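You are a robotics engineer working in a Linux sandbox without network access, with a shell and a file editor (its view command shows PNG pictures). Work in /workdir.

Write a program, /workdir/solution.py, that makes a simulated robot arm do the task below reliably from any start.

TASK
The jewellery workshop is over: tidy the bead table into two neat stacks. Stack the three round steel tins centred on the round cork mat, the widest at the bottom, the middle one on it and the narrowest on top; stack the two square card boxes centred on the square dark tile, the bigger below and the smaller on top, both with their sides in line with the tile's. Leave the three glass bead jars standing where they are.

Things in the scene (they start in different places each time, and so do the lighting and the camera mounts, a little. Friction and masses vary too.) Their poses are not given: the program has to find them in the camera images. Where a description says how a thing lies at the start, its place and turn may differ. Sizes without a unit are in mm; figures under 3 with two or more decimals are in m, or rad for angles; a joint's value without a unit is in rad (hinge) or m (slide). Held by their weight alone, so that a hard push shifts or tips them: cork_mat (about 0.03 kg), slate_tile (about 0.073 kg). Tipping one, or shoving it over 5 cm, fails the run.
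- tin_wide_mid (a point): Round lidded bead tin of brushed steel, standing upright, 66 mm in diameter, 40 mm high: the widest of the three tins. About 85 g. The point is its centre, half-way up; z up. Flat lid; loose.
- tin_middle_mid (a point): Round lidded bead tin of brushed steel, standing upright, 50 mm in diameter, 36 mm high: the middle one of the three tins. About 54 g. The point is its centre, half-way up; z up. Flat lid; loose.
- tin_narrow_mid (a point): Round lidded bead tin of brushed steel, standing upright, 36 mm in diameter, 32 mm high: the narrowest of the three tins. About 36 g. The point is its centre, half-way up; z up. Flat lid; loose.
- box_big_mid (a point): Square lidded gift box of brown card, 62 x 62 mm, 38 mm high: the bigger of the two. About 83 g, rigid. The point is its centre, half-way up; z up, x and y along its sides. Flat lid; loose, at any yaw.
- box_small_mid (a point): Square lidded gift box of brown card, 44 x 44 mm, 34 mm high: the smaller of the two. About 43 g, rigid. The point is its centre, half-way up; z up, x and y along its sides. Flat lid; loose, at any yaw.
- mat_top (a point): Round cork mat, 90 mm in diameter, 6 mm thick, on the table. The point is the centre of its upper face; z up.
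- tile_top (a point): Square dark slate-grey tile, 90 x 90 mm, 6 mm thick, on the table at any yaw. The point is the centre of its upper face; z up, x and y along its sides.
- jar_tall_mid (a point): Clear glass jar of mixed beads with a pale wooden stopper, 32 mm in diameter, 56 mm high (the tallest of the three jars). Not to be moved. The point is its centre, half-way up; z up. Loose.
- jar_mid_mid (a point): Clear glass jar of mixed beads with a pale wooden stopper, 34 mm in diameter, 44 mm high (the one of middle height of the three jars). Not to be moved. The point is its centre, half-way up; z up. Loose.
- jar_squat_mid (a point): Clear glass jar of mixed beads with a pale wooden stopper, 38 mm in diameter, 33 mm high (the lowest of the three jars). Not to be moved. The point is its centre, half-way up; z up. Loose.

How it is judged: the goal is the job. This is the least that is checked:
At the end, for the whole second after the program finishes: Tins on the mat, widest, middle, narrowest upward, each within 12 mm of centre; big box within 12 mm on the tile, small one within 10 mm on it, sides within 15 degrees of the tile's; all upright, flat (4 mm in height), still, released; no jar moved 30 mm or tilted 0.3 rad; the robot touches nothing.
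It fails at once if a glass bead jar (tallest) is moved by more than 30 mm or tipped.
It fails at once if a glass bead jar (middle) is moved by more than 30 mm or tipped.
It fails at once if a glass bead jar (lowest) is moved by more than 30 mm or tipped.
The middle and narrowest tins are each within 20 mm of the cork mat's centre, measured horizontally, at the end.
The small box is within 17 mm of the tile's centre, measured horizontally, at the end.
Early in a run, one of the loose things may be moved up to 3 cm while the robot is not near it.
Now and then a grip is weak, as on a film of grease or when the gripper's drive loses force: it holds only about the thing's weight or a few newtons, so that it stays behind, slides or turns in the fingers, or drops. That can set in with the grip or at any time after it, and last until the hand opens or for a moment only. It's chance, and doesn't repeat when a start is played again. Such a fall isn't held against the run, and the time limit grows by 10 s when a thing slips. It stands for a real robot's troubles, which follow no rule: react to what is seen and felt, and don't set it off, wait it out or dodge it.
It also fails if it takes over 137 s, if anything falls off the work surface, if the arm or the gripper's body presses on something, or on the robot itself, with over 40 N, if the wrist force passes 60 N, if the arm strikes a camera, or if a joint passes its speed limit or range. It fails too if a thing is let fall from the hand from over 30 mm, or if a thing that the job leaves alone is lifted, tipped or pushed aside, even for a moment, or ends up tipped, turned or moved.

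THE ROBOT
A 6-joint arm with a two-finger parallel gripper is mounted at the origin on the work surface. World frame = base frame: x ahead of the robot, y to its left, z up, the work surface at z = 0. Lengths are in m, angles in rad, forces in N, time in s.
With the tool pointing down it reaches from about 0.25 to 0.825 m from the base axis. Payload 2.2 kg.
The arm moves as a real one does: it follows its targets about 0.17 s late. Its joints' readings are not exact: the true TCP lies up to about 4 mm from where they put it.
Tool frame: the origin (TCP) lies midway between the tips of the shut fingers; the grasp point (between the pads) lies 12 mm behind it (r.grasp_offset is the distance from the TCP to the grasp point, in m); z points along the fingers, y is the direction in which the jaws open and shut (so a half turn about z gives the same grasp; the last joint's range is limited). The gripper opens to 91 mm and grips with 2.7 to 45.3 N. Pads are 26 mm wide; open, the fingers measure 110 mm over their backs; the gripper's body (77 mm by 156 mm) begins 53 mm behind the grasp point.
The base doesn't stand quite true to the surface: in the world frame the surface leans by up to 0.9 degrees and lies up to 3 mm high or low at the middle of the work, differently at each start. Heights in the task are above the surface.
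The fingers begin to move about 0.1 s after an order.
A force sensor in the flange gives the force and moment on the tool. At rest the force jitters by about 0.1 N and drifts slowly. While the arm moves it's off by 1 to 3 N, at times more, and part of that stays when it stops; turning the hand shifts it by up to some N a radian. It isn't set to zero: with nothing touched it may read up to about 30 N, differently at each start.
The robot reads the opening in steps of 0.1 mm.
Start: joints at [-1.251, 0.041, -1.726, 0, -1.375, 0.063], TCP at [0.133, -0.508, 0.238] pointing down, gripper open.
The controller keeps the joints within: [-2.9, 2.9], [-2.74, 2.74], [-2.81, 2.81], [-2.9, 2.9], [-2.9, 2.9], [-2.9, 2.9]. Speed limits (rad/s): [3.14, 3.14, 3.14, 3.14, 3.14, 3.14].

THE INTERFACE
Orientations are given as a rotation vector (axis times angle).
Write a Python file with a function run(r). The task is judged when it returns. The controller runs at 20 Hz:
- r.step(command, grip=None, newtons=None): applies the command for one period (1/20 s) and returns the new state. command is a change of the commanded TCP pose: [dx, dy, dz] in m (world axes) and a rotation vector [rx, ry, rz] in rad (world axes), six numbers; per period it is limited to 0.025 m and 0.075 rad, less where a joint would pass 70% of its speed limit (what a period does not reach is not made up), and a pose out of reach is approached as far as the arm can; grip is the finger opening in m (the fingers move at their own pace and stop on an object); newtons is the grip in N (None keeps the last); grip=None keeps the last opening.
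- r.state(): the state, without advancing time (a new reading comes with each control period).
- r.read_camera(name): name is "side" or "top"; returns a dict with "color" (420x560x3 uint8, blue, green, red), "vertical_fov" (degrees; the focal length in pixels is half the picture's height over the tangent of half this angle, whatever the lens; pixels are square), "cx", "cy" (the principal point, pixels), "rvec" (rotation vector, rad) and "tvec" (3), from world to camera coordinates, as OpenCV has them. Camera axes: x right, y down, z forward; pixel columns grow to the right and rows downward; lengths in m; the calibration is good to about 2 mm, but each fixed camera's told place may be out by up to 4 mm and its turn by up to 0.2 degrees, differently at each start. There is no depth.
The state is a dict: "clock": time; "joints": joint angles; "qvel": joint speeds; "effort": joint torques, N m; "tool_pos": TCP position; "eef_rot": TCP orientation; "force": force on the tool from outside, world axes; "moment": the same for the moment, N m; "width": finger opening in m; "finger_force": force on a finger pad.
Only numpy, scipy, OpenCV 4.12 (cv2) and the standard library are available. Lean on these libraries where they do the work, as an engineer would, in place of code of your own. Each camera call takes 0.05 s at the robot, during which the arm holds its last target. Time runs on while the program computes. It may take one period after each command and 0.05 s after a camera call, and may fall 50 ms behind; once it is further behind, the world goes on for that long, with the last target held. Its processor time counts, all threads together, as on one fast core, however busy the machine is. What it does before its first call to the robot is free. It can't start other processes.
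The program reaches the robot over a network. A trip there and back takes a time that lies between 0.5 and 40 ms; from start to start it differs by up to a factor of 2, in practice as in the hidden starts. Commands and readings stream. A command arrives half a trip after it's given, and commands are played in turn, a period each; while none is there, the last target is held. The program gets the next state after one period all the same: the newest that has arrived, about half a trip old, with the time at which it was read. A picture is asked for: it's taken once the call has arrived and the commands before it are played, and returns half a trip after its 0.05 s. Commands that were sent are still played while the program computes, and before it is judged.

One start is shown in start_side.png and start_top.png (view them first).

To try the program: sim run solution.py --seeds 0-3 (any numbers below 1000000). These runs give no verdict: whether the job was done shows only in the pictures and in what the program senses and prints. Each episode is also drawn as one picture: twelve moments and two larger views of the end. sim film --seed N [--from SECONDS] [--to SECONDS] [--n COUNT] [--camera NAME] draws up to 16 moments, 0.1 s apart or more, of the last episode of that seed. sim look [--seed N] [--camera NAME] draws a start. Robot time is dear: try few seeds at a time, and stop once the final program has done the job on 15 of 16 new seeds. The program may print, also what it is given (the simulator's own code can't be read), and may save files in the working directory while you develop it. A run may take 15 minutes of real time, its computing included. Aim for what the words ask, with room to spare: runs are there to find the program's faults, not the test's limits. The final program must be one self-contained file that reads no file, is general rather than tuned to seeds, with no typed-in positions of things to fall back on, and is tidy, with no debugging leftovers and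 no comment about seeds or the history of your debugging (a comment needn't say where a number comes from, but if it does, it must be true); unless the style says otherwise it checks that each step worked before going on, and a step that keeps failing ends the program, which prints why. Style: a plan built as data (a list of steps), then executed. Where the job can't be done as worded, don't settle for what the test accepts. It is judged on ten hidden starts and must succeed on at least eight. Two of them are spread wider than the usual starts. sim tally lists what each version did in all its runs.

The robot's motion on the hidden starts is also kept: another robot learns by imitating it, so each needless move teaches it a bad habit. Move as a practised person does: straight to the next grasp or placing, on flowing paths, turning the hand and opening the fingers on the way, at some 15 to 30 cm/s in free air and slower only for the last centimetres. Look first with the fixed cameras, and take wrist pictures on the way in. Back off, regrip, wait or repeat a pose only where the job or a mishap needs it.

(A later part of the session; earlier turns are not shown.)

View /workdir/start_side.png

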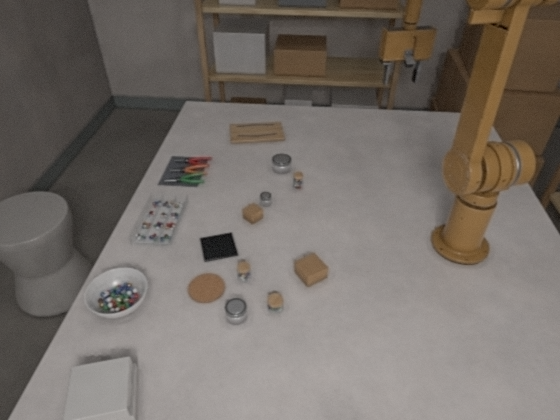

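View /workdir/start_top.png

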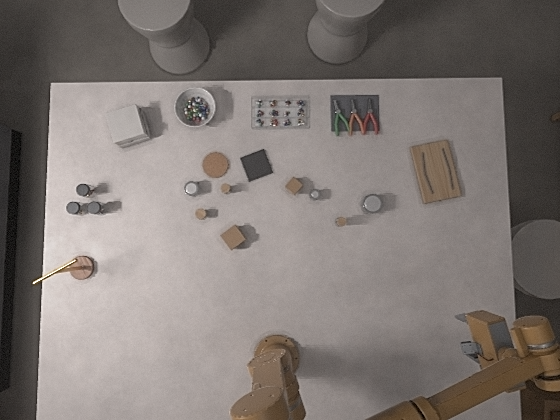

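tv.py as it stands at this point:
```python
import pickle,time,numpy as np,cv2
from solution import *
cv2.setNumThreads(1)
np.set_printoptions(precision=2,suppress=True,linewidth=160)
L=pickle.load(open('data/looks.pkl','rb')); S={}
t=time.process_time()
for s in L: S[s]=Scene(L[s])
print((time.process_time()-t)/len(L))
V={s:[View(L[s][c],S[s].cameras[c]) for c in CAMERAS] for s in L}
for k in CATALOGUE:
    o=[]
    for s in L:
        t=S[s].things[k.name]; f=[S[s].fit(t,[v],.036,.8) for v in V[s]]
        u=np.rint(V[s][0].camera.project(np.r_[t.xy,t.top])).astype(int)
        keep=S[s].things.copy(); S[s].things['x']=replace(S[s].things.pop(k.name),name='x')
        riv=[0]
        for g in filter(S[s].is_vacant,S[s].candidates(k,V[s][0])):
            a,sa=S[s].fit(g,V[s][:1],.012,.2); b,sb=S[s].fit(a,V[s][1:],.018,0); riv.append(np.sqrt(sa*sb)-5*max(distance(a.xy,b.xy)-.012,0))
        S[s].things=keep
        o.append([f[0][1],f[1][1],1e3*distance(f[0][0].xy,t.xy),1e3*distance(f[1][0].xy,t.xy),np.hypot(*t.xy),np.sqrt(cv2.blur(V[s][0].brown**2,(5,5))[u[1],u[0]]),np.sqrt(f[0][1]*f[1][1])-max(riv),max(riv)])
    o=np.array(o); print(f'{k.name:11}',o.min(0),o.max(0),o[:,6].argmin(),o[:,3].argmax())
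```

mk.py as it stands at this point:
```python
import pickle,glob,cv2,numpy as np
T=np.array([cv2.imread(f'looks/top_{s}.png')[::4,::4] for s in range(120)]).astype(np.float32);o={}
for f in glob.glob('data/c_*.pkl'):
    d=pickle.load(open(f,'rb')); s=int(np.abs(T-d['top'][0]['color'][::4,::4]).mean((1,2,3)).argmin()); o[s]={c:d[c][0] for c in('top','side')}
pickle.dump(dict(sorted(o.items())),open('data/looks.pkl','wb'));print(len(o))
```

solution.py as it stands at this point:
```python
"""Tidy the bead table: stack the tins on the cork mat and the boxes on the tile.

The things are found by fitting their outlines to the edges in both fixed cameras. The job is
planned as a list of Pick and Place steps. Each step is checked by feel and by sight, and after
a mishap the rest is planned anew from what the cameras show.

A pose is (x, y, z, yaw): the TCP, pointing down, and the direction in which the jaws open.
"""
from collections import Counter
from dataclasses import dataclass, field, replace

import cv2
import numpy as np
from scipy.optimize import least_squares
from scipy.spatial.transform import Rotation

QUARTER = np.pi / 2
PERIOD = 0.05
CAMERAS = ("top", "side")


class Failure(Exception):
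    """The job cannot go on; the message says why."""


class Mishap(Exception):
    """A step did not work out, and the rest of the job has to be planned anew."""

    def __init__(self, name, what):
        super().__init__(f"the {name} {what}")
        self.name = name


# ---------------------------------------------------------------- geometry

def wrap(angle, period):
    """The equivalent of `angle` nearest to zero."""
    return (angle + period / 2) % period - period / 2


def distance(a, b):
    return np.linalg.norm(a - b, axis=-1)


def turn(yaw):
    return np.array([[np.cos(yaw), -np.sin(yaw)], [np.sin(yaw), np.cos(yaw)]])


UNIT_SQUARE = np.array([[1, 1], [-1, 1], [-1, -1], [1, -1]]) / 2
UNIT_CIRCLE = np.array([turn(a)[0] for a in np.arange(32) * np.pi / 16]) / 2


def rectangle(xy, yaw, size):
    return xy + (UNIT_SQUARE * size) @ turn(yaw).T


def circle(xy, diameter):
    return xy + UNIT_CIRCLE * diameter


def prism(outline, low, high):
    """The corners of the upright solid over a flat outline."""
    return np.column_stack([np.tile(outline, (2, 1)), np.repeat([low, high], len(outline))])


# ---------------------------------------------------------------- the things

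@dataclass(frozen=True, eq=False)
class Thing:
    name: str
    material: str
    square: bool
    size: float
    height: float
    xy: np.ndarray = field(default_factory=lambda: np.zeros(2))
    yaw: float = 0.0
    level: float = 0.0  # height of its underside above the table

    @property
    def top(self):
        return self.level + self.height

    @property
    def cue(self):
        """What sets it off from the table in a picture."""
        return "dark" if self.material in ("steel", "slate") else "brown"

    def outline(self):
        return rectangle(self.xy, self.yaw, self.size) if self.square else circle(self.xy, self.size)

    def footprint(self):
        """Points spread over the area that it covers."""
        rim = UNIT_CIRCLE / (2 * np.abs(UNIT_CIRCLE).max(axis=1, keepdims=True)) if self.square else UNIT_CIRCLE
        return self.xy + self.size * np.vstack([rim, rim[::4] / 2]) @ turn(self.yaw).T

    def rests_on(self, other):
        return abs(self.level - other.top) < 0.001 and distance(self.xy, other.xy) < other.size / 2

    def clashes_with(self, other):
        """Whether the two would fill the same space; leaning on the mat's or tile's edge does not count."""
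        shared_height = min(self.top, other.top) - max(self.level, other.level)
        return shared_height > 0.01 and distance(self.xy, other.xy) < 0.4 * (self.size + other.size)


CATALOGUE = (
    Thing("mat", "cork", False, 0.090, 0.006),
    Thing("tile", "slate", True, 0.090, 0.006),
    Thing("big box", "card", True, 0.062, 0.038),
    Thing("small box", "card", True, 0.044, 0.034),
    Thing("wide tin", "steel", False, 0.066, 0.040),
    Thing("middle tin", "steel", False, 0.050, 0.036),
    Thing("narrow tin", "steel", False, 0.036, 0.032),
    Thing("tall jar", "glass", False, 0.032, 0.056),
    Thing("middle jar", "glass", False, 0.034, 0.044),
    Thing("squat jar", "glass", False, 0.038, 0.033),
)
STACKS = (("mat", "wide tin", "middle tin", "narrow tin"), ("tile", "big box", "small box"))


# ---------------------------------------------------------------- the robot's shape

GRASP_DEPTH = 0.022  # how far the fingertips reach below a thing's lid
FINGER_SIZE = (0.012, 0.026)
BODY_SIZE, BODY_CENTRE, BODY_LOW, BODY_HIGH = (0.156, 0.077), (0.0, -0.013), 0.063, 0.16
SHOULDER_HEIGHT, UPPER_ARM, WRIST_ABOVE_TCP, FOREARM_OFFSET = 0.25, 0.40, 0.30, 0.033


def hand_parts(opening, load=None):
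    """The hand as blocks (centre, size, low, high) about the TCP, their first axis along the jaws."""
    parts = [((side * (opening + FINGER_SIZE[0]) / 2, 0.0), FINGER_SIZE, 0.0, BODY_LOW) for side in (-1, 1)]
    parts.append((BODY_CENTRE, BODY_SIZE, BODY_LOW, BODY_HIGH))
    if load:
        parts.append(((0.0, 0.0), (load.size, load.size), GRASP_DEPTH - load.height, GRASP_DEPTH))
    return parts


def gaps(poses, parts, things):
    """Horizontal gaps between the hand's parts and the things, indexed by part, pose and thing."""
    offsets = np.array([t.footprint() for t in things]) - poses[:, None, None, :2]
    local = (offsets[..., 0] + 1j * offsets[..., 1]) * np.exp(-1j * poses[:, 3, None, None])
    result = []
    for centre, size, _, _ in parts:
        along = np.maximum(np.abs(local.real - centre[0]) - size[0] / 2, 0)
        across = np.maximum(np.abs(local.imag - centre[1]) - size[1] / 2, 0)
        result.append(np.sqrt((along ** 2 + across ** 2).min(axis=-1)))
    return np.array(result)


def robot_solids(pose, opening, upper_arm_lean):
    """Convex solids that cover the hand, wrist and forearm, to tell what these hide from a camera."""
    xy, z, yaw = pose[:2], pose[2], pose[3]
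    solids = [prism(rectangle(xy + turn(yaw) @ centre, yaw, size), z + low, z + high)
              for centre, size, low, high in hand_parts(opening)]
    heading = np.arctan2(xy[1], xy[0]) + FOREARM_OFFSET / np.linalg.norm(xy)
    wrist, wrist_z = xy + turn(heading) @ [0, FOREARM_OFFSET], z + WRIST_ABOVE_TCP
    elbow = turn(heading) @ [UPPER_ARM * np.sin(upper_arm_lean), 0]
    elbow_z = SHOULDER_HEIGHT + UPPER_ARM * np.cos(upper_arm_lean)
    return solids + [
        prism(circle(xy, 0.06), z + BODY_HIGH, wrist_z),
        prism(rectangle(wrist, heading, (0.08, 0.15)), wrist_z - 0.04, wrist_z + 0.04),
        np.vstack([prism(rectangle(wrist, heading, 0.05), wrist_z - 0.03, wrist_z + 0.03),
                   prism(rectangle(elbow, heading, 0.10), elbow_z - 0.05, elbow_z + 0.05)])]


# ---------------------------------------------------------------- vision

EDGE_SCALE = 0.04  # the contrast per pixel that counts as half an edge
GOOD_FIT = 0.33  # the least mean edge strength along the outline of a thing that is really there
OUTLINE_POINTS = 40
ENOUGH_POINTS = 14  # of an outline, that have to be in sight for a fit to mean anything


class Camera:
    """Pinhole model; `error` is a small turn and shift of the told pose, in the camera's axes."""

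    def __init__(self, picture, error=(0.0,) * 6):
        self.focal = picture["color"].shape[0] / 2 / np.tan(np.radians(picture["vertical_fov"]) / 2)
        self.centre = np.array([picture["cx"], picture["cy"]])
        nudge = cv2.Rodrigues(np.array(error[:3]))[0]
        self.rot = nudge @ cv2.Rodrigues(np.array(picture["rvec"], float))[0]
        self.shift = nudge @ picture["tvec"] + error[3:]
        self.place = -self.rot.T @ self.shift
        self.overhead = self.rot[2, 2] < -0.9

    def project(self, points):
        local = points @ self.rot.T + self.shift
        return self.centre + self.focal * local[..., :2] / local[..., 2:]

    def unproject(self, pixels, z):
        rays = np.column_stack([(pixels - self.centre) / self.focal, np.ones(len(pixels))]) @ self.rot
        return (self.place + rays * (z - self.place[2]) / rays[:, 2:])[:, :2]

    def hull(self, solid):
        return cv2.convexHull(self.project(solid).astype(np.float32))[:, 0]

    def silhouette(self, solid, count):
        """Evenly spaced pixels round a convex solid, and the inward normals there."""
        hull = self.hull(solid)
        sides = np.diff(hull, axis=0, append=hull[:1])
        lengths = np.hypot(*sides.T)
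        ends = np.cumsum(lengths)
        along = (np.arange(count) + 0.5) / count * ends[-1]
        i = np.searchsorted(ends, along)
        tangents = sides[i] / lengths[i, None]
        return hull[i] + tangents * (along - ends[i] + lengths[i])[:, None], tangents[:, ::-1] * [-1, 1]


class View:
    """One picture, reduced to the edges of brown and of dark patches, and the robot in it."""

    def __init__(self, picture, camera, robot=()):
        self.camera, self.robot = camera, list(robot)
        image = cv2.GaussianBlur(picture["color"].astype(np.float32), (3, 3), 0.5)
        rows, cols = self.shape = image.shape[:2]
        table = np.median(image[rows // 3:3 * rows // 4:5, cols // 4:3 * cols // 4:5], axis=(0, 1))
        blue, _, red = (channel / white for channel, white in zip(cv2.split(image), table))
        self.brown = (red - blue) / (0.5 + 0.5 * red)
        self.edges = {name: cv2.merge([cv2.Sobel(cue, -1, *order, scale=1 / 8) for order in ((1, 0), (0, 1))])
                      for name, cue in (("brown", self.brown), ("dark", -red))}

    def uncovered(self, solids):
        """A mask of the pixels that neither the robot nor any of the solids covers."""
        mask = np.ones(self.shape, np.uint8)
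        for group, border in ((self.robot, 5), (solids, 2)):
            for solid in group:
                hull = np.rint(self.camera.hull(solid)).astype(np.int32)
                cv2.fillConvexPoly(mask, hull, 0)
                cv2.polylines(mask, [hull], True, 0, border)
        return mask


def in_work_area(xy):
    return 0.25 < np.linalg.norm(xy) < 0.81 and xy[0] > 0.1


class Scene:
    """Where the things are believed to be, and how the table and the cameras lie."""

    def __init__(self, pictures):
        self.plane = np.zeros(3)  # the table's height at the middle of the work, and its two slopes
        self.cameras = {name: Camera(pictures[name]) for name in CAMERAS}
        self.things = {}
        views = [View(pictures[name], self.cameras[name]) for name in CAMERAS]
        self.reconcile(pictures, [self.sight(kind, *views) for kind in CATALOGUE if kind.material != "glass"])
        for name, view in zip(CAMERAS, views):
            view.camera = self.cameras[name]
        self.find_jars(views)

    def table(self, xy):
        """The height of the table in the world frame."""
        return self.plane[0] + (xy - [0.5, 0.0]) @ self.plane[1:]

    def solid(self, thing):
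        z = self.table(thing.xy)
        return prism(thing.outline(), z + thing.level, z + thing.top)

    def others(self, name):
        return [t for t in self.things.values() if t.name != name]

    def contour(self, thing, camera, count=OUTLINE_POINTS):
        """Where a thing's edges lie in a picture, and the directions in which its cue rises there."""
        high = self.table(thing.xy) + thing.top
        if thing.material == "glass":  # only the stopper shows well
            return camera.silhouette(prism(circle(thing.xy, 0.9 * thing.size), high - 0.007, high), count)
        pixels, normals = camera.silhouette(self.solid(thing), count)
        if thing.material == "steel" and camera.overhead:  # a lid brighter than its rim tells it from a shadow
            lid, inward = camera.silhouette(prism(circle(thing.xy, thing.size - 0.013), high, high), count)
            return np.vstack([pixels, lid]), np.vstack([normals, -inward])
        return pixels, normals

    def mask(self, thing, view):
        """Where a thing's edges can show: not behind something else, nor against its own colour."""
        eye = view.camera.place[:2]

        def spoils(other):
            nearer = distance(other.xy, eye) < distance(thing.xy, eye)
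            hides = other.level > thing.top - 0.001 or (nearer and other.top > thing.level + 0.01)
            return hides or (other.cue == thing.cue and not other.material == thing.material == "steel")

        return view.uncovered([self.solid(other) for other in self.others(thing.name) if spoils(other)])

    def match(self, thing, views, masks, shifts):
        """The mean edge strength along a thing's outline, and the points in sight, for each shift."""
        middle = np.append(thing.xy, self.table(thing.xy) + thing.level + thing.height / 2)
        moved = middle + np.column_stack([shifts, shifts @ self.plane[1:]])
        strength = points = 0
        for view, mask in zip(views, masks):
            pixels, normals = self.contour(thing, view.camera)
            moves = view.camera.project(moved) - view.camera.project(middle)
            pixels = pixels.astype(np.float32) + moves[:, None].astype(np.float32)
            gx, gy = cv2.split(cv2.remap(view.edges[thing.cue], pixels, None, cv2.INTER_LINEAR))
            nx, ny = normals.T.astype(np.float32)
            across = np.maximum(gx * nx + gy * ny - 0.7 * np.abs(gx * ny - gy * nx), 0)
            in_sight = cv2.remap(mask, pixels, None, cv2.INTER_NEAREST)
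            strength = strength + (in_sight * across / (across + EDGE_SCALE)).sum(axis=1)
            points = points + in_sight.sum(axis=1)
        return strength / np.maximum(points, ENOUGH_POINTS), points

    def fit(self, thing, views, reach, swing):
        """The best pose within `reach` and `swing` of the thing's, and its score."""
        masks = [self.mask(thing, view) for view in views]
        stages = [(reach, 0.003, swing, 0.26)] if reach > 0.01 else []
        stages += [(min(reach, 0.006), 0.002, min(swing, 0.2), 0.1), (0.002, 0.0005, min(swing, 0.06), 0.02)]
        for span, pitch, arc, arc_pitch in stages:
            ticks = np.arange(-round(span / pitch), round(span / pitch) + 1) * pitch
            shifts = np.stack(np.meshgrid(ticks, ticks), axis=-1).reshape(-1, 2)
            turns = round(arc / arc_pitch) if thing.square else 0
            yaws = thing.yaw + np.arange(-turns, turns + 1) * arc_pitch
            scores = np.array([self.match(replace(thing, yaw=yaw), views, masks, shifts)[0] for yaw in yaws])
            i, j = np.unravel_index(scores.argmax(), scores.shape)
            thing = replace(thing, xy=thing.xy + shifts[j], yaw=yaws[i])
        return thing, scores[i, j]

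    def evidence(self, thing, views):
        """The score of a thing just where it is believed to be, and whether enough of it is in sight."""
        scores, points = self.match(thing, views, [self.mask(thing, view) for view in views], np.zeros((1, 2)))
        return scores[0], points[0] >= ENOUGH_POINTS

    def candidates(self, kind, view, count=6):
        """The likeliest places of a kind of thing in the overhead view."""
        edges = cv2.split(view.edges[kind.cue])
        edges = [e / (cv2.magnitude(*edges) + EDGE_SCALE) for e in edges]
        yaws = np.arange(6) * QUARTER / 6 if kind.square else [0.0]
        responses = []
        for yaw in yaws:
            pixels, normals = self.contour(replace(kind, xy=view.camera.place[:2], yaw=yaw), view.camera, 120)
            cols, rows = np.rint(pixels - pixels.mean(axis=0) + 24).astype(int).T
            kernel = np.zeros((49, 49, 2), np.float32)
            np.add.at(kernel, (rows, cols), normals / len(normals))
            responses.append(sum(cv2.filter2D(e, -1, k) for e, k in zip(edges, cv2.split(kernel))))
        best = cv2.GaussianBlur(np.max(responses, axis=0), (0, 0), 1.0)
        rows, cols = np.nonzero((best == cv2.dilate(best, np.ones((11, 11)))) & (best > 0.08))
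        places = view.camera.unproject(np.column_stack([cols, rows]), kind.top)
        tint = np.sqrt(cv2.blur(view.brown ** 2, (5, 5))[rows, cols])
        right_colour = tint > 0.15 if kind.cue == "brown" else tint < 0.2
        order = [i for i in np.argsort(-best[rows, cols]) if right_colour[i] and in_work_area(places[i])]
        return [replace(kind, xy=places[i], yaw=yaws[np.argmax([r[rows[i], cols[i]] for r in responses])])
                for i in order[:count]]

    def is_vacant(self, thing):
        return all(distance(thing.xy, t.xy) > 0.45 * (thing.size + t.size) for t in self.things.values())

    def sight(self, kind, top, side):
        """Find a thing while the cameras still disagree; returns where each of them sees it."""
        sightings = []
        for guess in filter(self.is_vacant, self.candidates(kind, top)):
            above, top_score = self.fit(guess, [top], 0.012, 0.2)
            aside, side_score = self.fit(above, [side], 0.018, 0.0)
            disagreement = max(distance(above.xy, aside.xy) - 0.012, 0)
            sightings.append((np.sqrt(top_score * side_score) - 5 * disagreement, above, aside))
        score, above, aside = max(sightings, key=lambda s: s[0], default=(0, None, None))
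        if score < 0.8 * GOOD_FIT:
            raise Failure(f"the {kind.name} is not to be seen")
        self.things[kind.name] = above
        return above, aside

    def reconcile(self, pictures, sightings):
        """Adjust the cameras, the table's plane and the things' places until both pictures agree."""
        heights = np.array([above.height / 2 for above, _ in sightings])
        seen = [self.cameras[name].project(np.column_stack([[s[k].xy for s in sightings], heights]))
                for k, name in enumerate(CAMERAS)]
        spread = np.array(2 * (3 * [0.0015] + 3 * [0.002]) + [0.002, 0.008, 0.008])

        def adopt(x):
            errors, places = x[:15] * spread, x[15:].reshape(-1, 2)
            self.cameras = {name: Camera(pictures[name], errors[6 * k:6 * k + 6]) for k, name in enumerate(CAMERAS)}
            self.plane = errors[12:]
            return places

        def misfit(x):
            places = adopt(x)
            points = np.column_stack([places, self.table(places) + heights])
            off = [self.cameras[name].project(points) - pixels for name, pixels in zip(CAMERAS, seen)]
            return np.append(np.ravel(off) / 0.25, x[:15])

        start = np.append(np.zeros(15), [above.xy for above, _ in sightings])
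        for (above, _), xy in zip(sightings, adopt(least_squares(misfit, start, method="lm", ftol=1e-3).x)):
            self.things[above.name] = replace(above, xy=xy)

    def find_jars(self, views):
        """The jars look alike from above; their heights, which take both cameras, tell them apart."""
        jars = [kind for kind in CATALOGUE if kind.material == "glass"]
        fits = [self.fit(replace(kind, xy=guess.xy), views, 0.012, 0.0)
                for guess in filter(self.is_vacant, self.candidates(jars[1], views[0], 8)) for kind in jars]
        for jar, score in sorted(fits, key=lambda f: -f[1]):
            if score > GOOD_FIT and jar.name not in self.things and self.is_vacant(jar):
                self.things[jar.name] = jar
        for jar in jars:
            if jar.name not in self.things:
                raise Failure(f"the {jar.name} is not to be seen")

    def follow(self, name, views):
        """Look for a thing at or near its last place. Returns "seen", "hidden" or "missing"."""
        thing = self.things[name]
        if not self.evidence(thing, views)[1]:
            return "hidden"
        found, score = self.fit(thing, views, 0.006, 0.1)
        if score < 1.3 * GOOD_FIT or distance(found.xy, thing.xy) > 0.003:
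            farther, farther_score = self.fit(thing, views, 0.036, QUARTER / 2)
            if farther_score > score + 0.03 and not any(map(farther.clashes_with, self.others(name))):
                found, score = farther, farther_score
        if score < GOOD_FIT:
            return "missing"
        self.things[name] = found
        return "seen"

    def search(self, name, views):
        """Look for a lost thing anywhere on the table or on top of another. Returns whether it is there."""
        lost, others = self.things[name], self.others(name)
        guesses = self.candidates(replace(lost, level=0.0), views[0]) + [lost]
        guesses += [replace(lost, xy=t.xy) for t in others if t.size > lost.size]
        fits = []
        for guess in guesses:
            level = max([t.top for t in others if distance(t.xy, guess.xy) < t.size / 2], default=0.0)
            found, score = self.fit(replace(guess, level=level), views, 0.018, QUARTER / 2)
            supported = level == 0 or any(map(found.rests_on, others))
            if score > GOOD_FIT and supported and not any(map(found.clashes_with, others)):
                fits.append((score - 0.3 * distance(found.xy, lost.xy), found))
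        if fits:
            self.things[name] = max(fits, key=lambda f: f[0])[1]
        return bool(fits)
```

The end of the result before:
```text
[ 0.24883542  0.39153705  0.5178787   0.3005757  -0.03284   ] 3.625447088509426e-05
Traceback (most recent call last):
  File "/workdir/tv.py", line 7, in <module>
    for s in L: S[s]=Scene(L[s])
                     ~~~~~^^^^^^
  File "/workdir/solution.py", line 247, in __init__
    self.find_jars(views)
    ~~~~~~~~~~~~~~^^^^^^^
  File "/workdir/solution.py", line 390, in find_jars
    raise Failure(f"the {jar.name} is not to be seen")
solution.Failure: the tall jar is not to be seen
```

```bash
cd /workdir; cat > t2.py <<'E'
import pickle,numpy as np,cv2
from solution import *
L=pickle.load(open('data/looks.pkl','rb'))
for s in L:
    S=Scene.__new__(Scene)
    try: S.__init__(L[s])
    except Failure as e:
        print(s,e); V=[View(L[s][c],S.cameras[c]) for c in CAMERAS]
        for g in S.candidates(CATALOGUE[8],V[0],14): print(g.xy.round(3),S.is_vacant(g),[S.fit(replace(k,xy=g.xy),V,.012,0)[1].round(2) for k in CATALOGUE[7:]])
E
python3 t2.py
```

```text
15 the tall jar is not to be seen
[0.595 0.133] False [np.float64(0.48), np.float64(0.52), np.float64(0.46)]
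[0.494 0.193] False [np.float64(0.15), np.float64(0.24), np.float64(0.52)]
[ 0.451 -0.221] False [np.float64(0.31), np.float64(0.51), np.float64(0.33)]
[0.398 0.214] False [np.float64(0.34), np.float64(0.3), np.float64(0.33)]
[ 0.131 -0.705] True [np.float64(0.19), np.float64(0.16), np.float64(0.14)]
[0.296 0.711] True [np.float64(0.26), np.float64(0.25), np.float64(0.22)]
[ 0.538 -0.593] True [np.float64(0.13), np.float64(0.13), np.float64(0.17)]
[ 0.52  -0.495] True [np.float64(0.16), np.float64(0.16), np.float64(0.17)]
[ 0.663 -0.225] False [np.float64(0.28), np.float64(0.32), np.float64(0.31)]
[ 0.135 -0.621] True [np.float64(0.12), np.float64(0.12), np.float64(0.12)]
[ 0.751 -0.251] True [np.float64(0.21), np.float64(0.29), np.float64(0.22)]
[ 0.65  -0.254] False [np.float64(0.24), np.float64(0.35), np.float64(0.3)]
[0.294 0.618] True [np.float64(0.22), np.float64(0.22), np.float64(0.22)]
[ 0.626 -0.211] False [np.float64(0.26), np.float64(0.25), np.float64(0.27)]
```

```bash
cd /workdir; python3 - <<'E'
s=open('solution.py').read()
a=s.index("        fits = [self.fit(replace(kind, xy=guess.xy), views, 0.012, 0.0)\n"); b=s.index("    def follow(")
s=s[:a]+'''        fits = [[self.fit(replace(kind, xy=guess.xy), views, 0.012, 0.0) for kind in jars]
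                for guess in filter(self.is_vacant, self.candidates(jars[1], views[0], 8))]
        fits = [row for row in fits if any(score > GOOD_FIT and self.is_vacant(jar) for jar, score in row)]
        if len(fits) < len(jars):
            raise Failure(f"only {len(fits)} of the jars are to be seen")
        for i, j in zip(*linear_sum_assignment([[score for _, score in row] for row in fits], maximize=True)):
            self.things[jars[j].name] = fits[i][j][0]

'''+s[b:]
s=s.replace("import least_squares","import least_squares, linear_sum_assignment").replace("0.25, 0.40, 0.30, 0.033","0.249, 0.392, 0.301, 0.033")
open('solution.py','w').write(s)
E
python3 tv.py
cat >> solution.py <<'E'


# ---------------------------------------------------------------- motion

TRAVEL_SPEED, TRAVEL_ACCELERATION = 0.29, 0.6
LIFT_SPEED, LIFT_ACCELERATION = 0.18, 0.45
TURN_SPEED, TURN_ACCELERATION = 1.2, 3.0
TOUCH_SPEED = 0.012
GRIP_FORCE = 14.0
HEADROOM = 0.018  # kept between the hand or its load and whatever it passes over


def glide(length, speed, acceleration):
    """Progress from 0 to 1, period by period, of a move that speeds up and slows down smoothly."""
    ramp = min(speed / acceleration, np.sqrt(abs(length) / acceleration))
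    steady = max(abs(length) / speed, ramp)
    speeds = np.convolve(np.ones(int(steady / PERIOD) + 1), np.hanning(int(ramp / PERIOD) + 3)[1:-1] ** 0.5)
    return np.cumsum(speeds) / speeds.sum()


def delayed(progress, delay, count):
    return np.concatenate([np.zeros(delay), progress, np.ones(count)])[:count]


def arch(scene, start, goal, parts, obstacles, least_height):
    """Poses of one flowing move up, across and down, overlapped as far as the obstacles allow.

    Also returns the index at which the way down begins.
    """
    change = (goal - start) * [1, 1, 0, 1]
    length = np.linalg.norm(change[:2])
    across = max(glide(length, TRAVEL_SPEED, TRAVEL_ACCELERATION), glide(change[3], TURN_SPEED, TURN_ACCELERATION),
                 key=len)

    # The lowest safe height along the way; the berth narrows towards the ends, where the hand has to get close.
    sweep = length + 0.04 * abs(change[3])
    stations = np.linspace(0, 1, int(sweep / 0.008) + 3)
    berth = np.minimum(0.004 + sweep * np.minimum(stations, 1 - stations), 0.035)
    near = gaps(start + stations[:, None] * change, parts, obstacles) < berth[:, None]
    tops = np.array([scene.table(t.xy) + t.top for t in obstacles])
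    lows = np.array([part[2] for part in parts])
    floor = np.where(near, tops - lows[:, None, None] + HEADROOM, 0.0).max(axis=(0, 2))
    peak = max(floor.max() + 0.012, least_height, start[2], goal[2])
    up, down = (glide(peak - z, LIFT_SPEED, LIFT_ACCELERATION) for z in (start[2], goal[2]))
    count = len(up) + len(across) + len(down)

    def clears(heights, progress):
        under_way = sweep * np.minimum(progress, 1 - progress) > 0.001
        return np.all((heights >= np.interp(progress, stations, floor))[under_way])

    rising = start[2] + (peak - start[2]) * delayed(up, 0, count)
    leave = next(k for k in range(len(up) + 1) if clears(rising, delayed(across, k, count)))
    progress = delayed(across, leave, count)
    arrive = leave + len(across)
    for descend in range(max(len(up) - 2, arrive - len(down) // 2, 0), max(arrive, len(up)) + 1):
        heights = rising - (peak - goal[2]) * delayed(down, descend, count)
        if clears(heights, progress):
            break
    poses = start + progress[:, None] * change
    poses[:, 2] = heights
    return poses[:max(descend + len(down), arrive, len(up))], descend


class Arm:
    """The robot, with the pose it was last sent to and what it has felt lately."""

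    def __init__(self, robot):
        self.robot = robot
        self.state = robot.state()
        self.target = self.pose
        self.opening = self.state["width"]
        self.forces = [self.state["force"][2]]

    @property
    def pose(self):
        jaws = Rotation.from_rotvec(self.state["eef_rot"]).as_matrix()[:, 1]
        neutral = self.state["joints"][0] - QUARTER
        return np.append(self.state["tool_pos"], neutral + wrap(np.arctan2(jaws[1], jaws[0]) - neutral, 2 * np.pi))

    def step(self, pose=None):
        change = np.zeros(4) if pose is None else pose - self.target
        self.target = self.target + change
        self.state = self.robot.step([*change[:3], 0.0, 0.0, change[3]], grip=self.opening, newtons=GRIP_FORCE)
        self.forces = self.forces[-11:] + [self.state["force"][2]]

    def wait_until(self, condition, seconds):
        for _ in range(round(seconds / PERIOD)):
            if condition():
                break
            self.step()
        return condition()

    def push(self):
        """The fresh upward force on the hand, above the sensor's wandering zero."""
        return self.forces[-1] - np.median(self.forces)

    def ease_off(self):
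        """Bring the target, which runs ahead of the arm, back up to where the arm is."""
        pose = self.target.copy()
        pose[2] += np.clip(self.pose[2] - pose[2], 0, 0.02)
        self.step(pose)

    def holds(self, thing):
        return abs(self.state["width"] - thing.size) < 0.004


# ---------------------------------------------------------------- the plan

JAW_MARGINS = (0.011, 0.009, 0.007)  # room at each side between an open finger and the thing, best first
CENTRED, ALIGNED = 0.006, np.radians(6)  # how well a thing has to sit to be left as it is


@dataclass
class Pick:
    name: str
    yaw: float
    opening: float


@dataclass
class Place:
    name: str
    yaw: float
    opening: float
    goal: Thing


def seated(thing, support, base):
    """The thing as it should stand on its stack."""
    return replace(thing, xy=(support.xy + base.xy) / 2, yaw=base.yaw, level=support.top)


def stacked(things, stack):
    """How many things of a stack, the base included, are as they should be."""
    for count in range(1, len(stack)):
        thing, support = things[stack[count]], things[stack[count - 1]]
        goal = seated(thing, support, things[stack[0]])
        slack = 1.6 if any(t.rests_on(thing) for t in things.values()) else 1.0  # partly hidden, so less sure
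        askew = thing.square and abs(wrap(thing.yaw - goal.yaw, QUARTER)) > slack * ALIGNED
        if askew or not thing.rests_on(support) or distance(thing.xy, goal.xy) > slack * CENTRED:
            return count
    return len(stack)


def holds_on(thing, others):
    """The ways for the hand to straddle a thing: yaws, openings and the room left to the others."""
    neutral = np.arctan2(thing.xy[1], thing.xy[0]) - QUARTER
    turns = wrap(thing.yaw - neutral + np.arange(4) * QUARTER, 2 * np.pi) if thing.square else np.arange(-14, 15) / 6
    yaws = neutral + turns[np.abs(turns) < 2.45]
    poses = np.array([[*thing.xy, 0.0, yaw] for yaw in yaws])
    near = sorted(others, key=lambda t: distance(t.xy, thing.xy))[:7]
    tops = np.array([t.top for t in near]) - (thing.top - GRASP_DEPTH)
    openings = thing.size + 2 * np.array(JAW_MARGINS)
    rooms = []
    for opening in openings:
        parts = hand_parts(opening)
        level_with = np.array([tops > low - (0.008 if low else 0.003) for _, _, low, _ in parts])
        rooms.append(np.where(level_with[:, None], gaps(poses, parts, near), 1.0).min(axis=(0, 2)))
    best = np.minimum(rooms, np.array(JAW_MARGINS)[:, None]).argmax(axis=0)
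    return yaws, openings[best], np.choose(best, rooms)


def crowding(room):
    """The cost, in seconds' worth, of working with so little room."""
    return 12 * np.maximum(1 - room / 0.03, 0) ** 3


def make_plan(things, pose):
    """The quickest roomy way to finish both stacks from the hand's pose: (cost, list of steps)."""
    plans = []
    for stack in STACKS:
        count = stacked(things, stack)
        if count == len(stack):
            continue
        thing = things[stack[count]]
        goal = seated(thing, things[stack[count - 1]], things[stack[0]])
        others = [t for t in things.values() if t is not thing]
        if any(t.rests_on(thing) or t.clashes_with(goal) for t in others):
            plans.append((np.inf, []))
            continue
        pick_yaws, pick_openings, pick_rooms = holds_on(thing, others)
        place_yaws, place_openings, place_rooms = holds_on(goal, others)
        pick_costs = crowding(pick_rooms) + 0.3 * np.abs(pick_yaws - pose[3]) + 0.4 * np.sin(pick_yaws) ** 2
        costs = pick_costs[:, None] + crowding(place_rooms) + 0.6 * np.abs(place_yaws - pick_yaws[:, None])
        i, j = np.unravel_index(costs.argmin(), costs.shape)
        steps = [Pick(thing.name, pick_yaws[i], pick_openings[i]),
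                 Place(thing.name, place_yaws[j], place_openings[j], goal)]
        rest_cost, rest = make_plan({**things, thing.name: goal}, np.array([*goal.xy, 0.0, place_yaws[j]]))
        plans.append((distance(pose[:2], thing.xy) / TRAVEL_SPEED + costs[i, j] + rest_cost, steps + rest))
    return min(plans, key=lambda plan: plan[0], default=(0.0, []))


# ---------------------------------------------------------------- carrying it out

MOST_MISHAPS = 4  # with any one thing
LOOK_HEIGHT = 0.045  # of the fingertips above a lid, for the side camera to see under the hand


class Job:
    def __init__(self, robot):
        self.robot = robot
        self.scene = Scene({name: robot.read_camera(name) for name in CAMERAS})
        self.arm = Arm(robot)
        self.unchecked = set()  # things let go of and not seen since

    def run(self):
        mishaps = Counter()
        while True:
            cost, steps = make_plan(self.scene.things, self.arm.target)
            if np.isinf(cost):
                raise Failure("a stack is blocked by a thing that is out of place")
            try:
                for step in steps:
                    {Pick: self.pick, Place: self.place}[type(step)](step)
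                self.finish()
                return
            except Mishap as mishap:
                print(f"{self.arm.state['clock']:.1f} s: {mishap}")
                mishaps[mishap.name] += 1
                if mishaps[mishap.name] > MOST_MISHAPS:
                    raise Failure(f"{mishap}, after {MOST_MISHAPS} more tries") from None
                self.recover(mishap.name)

    def views(self, cameras=CAMERAS):
        views = []
        for name in cameras:
            picture = self.robot.read_camera(name)
            self.arm.state = self.robot.state()
            views.append((picture, self.scene.cameras[name],
                          robot_solids(self.arm.pose, self.arm.state["width"], self.arm.state["joints"][1])))
        return [View(*view) for view in views]

    def survey(self, busy):
        """While the fingers move, catch up with the things that still stand alone on the table."""
        views = self.views()
        for thing in self.scene.others(busy):
            if thing.level == 0 and not any(t.rests_on(thing) for t in self.scene.things.values()):
                self.scene.follow(thing.name, views)

    def grasp_pose(self, thing, yaw):
        return np.array([*thing.xy, self.scene.table(thing.xy) + thing.top - GRASP_DEPTH, yaw])

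    def path(self, goal, least_height, load=None, opening=0.0):
        parts = hand_parts(max(self.arm.state["width"], opening), load)
        return arch(self.scene, self.arm.target, goal, parts, self.scene.others(load and load.name), least_height)

    def rise(self):
        """Lift the empty hand until the side camera can see what is under it."""
        start = self.arm.target
        below = max([t.top for t in self.scene.things.values() if distance(t.xy, start[:2]) < 0.06], default=0.04)
        lift = max(self.scene.table(start[:2]) + below + LOOK_HEIGHT - start[2], 0)
        for progress in glide(lift, LIFT_SPEED, LIFT_ACCELERATION):
            self.arm.step(start + [0, 0, lift * progress, 0])

    def check_stacks(self, views):
        """See that whatever was last let go of sits as it should."""
        for stack in STACKS:
            for name in self.unchecked.intersection(stack):
                sight = self.scene.follow(name, views)
                if sight == "missing":
                    raise Mishap(name, "is not where it was put")
                if sight == "seen":
                    self.unchecked.remove(name)
                    if stacked(self.scene.things, stack) <= stack.index(name):
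                        raise Mishap(name, "does not sit neatly")

    def pick(self, step):
        arm, scene = self.arm, self.scene
        thing = scene.things[step.name]
        goal = self.grasp_pose(thing, step.yaw)
        poses, descend = self.path(goal, goal[2] + GRASP_DEPTH + LOOK_HEIGHT, opening=step.opening)
        clear_height = min(arm.target[2] + GRASP_DEPTH, poses[:, 2].max())
        for pose in poses[:descend]:
            if pose[2] >= clear_height:
                arm.opening = step.opening
            arm.step(pose)
        arm.opening = step.opening

        views = self.views(["side"])
        self.check_stacks(views)
        sight = scene.follow(thing.name, views)
        now = scene.things[thing.name]
        if sight != "seen":
            raise Mishap(thing.name, f"is {sight}")
        if distance(now.xy, thing.xy) > 0.005 or (thing.square and abs(wrap(now.yaw - step.yaw, QUARTER)) > 0.15):
            raise Mishap(thing.name, "has been moved")
        scene.things[thing.name] = thing

        for pose in poses[descend:]:
            arm.step(pose)
            if arm.push() > 6:
                arm.ease_off()
                raise Mishap(thing.name, "or its neighbour is in the fingers' way")
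        arm.opening = thing.size - 0.015
        arm.step()
        self.survey(thing.name)
        if not arm.wait_until(lambda: arm.holds(thing) and arm.state["finger_force"] > 0.3, 0.8):
            self.let_go(step.opening)
            raise Mishap(thing.name, "is not between the fingers")

    def place(self, step):
        arm, thing = self.arm, self.scene.things[step.name]
        goal = self.grasp_pose(step.goal, step.yaw)
        poses, descend = self.path(goal + [0, 0, 0.006, 0], max(goal[2], arm.target[2]) + 0.03, load=thing)
        creep = TOUCH_SPEED * PERIOD * np.arange(1, 30)
        poses = np.vstack([poses, np.tile(poses[-1], (len(creep) - 4, 1))])
        poses[-len(creep):, 2] -= creep
        for k, pose in enumerate(poses):
            arm.step(pose)
            if not arm.holds(thing):
                self.scene.things[thing.name] = replace(thing, xy=arm.pose[:2], level=0.0)
                raise Mishap(thing.name, "slipped out of the fingers")
            if k > descend and arm.push() > (2.0 if arm.pose[2] < goal[2] + 0.006 else 5.0):
                break
        else:
            raise Failure(f"nothing is felt under the {thing.name} where its stack should be")
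        arm.opening = step.opening
        arm.ease_off()
        self.scene.things[thing.name] = step.goal
        self.unchecked.add(thing.name)
        self.survey(thing.name)
        self.let_go(step.opening)

    def let_go(self, opening):
        self.arm.opening = opening
        if not self.arm.wait_until(lambda: self.arm.state["width"] > opening - 0.012, 2.0):
            raise Failure("the fingers do not open")

    def finish(self):
        self.rise()
        self.check_stacks(self.views(["side"]))
        for name in self.unchecked:
            raise Mishap(name, "is hidden")

    def recover(self, name):
        raise Failure("todo")


def run(r):
    cv2.setNumThreads(1)
    try:
        Job(r).run()
        print("Both stacks stand.")
    except Failure as failure:
        print(f"Stopped: {failure}.")
E
cat > devtail.py <<'E'

import pickle as _p
class _R:
    def __init__(s,r): s.r=r; s.log=[]; s.pics=[]; s.job=None
    def state(s): return s.r.state()
    def step(s,c,**k):
        o=s.r.step(c,**k); s.log.append((np.array(c),k,o,s.job.arm.target.copy())); return o
    def read_camera(s,n):
        p=s.r.read_camera(n); s.pics.append((n,p,s.r.state(),dict(s.job.scene.things) if s.job else None)); return p
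_follow=Scene.follow
def run(r):
    cv2.setNumThreads(1); np.set_printoptions(precision=1,suppress=True,linewidth=170)
    R=_R(r); J=R.job=Job(R)
    def fol(self,name,views):
        a=self.things[name]; o=_follow(self,name,views); b=self.things[name]
        if o=='missing' or distance(a.xy,b.xy)>.003 or a.level>0: print(f" {r.state()['clock']:.1f} {name} {o} v{len(views)}",(b.xy-a.xy)*1e3,round(np.degrees(wrap(b.yaw-a.yaw,QUARTER))),round(self.evidence(b,views)[0],2))
        return o
    Scene.follow=fol
    try: J.run(); print('done',r.state()['clock'])
    except Failure as f: print('FAIL',f)
    J.rise()
    for p in J.path(np.array([.2,-.5,.2,J.arm.target[3]*.3-2]),.2)[0]: J.arm.step(p)
    V=J.views(); S=J.scene
    for st in STACKS:
        T=[S.fit(S.things[n],V,.012,.2) for n in st]
        print(' TRUTH',st[0],(T[0][0].xy-S.things[st[0]].xy)*1e3,*[f"| {(t.xy-T[0][0].xy)*1e3} {np.degrees(wrap(t.yaw-T[0][0].yaw,QUARTER)):.0f}deg s{sc:.2f}" for t,sc in T[1:]])
    _p.dump((R.log,[(n,p,s,t and {k:vars(v) for k,v in t.items()}) for n,p,s,t in R.pics]),open('data/last.pkl','wb'))
E
cat > dev.sh <<'E'
cat solution.py devtail.py > dev.py
for s in "$@"; do rm -f data/last.pkl; sim run dev.py --seeds $s | grep -v -e '^1 run' -e printed: | sed 's/(forces smoothed[^)]*)//'; mv data/last.pkl data/run_$s.pkl; done
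E
bash dev.sh 0 1 2 3
```

```text
seed 0: ran (11.82 s, 0.79 s of it while the program computed)
  peaks : {'wrist_N': 7.54, 'joint_speed': 0.35}
     6.9 middle tin seen v2 [ 9. 13.] 0 0.63
     8.1 big box seen v1 [-2.5  7.5] 0 0.53
    8.1 s: the big box does not sit neatly
    FAIL todo
     TRUTH mat [0. 0.] | [  87.1 -197.2] 0deg s0.60 | [205.6 192.2] 0deg s0.64 | [ 258.5 -170.4] 0deg s0.60
     TRUTH tile [0.5 0. ] | [-2.   8.5] -1deg s0.51 | [-125.6  428.9] -34deg s0.58
seed 0 drawn, picture: /workdir/pics/film_38_0.png
seed 1: ran (16.72 s, 0.81 s of it while the program computed)
  peaks : {'wrist_N': 12.4, 'joint_speed': 0.29}
     8.4 wide tin hidden v1 [0. 0.] 0 0.0
     13.4 wide tin seen v1 [2.5 1. ] 0 0.53
     13.4 big box seen v1 [-2.5  5.5] 0 0.55
    13.4 s: the big box does not sit neatly
    FAIL todo
     TRUTH mat [0.5 1. ] | [4. 3.] 0deg s0.43 | [-164.7 -249.9] 0deg s0.57 | [-128.9  159.6] 0deg s0.46
     TRUTH tile [ 1.  -0.5] | [-5.5  7. ] 1deg s0.50 | [-59.1 373.2] -44deg s0.55
seed 1 drawn, picture: /workdir/pics/film_39_1.png
seed 2: ran (17.22 s, 0.71 s of it while the program computed)
  peaks : {'wrist_N': 17.41, 'joint_speed': 0.28}
     5.3 narrow tin seen v2 [ 9. 27.] 0 0.55
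     8.8 big box seen v1 [2.5 0. ] 3 0.53
     13.2 squat jar seen v2 [-1.  4.] 0 0.58
     14.3 wide tin seen v1 [8.  3.5] 0 0.55
    14.3 s: the wide tin does not sit neatly
    FAIL todo
     TRUTH mat [-1.5  1. ] | [9. 1.] 0deg s0.47 | [ -34.4 -151.7] 0deg s0.56 | [170.  -78.4] 0deg s0.57
     TRUTH tile [1. 0.] | [8.  1.5] 0deg s0.49 | [ 128.8 -217.9] -15deg s0.55
seed 2 drawn, picture: /workdir/pics/film_40_2.png
seed 3: ran (17.73 s, 0.74 s of it while the program computed)
  peaks : {'wrist_N': 15.18, 'joint_speed': 0.24}
     8.7 wide tin seen v1 [-1.5 -1.5] 0 0.41
     9.6 squat jar seen v2 [-0.5 -3.5] 0 0.57
     11.8 squat jar seen v2 [1. 3.] 0 0.53
     13.2 middle tin missing v1 [0. 0.] 0 0.21
    13.2 s: the middle tin is not where it was put
    FAIL todo
     TRUTH mat [-0.5  0.5] | [-9.5 -9.5] 0deg s0.35 | [ 0.5 -1. ] 0deg s0.37 | [  85.4 -482.4] 0deg s0.60
     TRUTH tile [0. 0.] | [-17.2 328.5] -3deg s0.53 | [162.4 263.3] 27deg s0.53
seed 3 drawn, picture: /workdir/pics/film_41_3.png
Traceback (most recent call last):
  File "/workdir/tv.py", line 7, in <module>
    for s in L: S[s]=Scene(L[s])
                     ~~~~~^^^^^^
  File "/workdir/solution.py", line 247, in __init__
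    self.find_jars(views)
    ~~~~~~~~~~~~~~^^^^^^^
  File "/workdir/solution.py", line 387, in find_jars
    raise Failure(f"only {len(fits)} of the jars are to be seen")
solution.Failure: only 2 of the jars are to be seen
```

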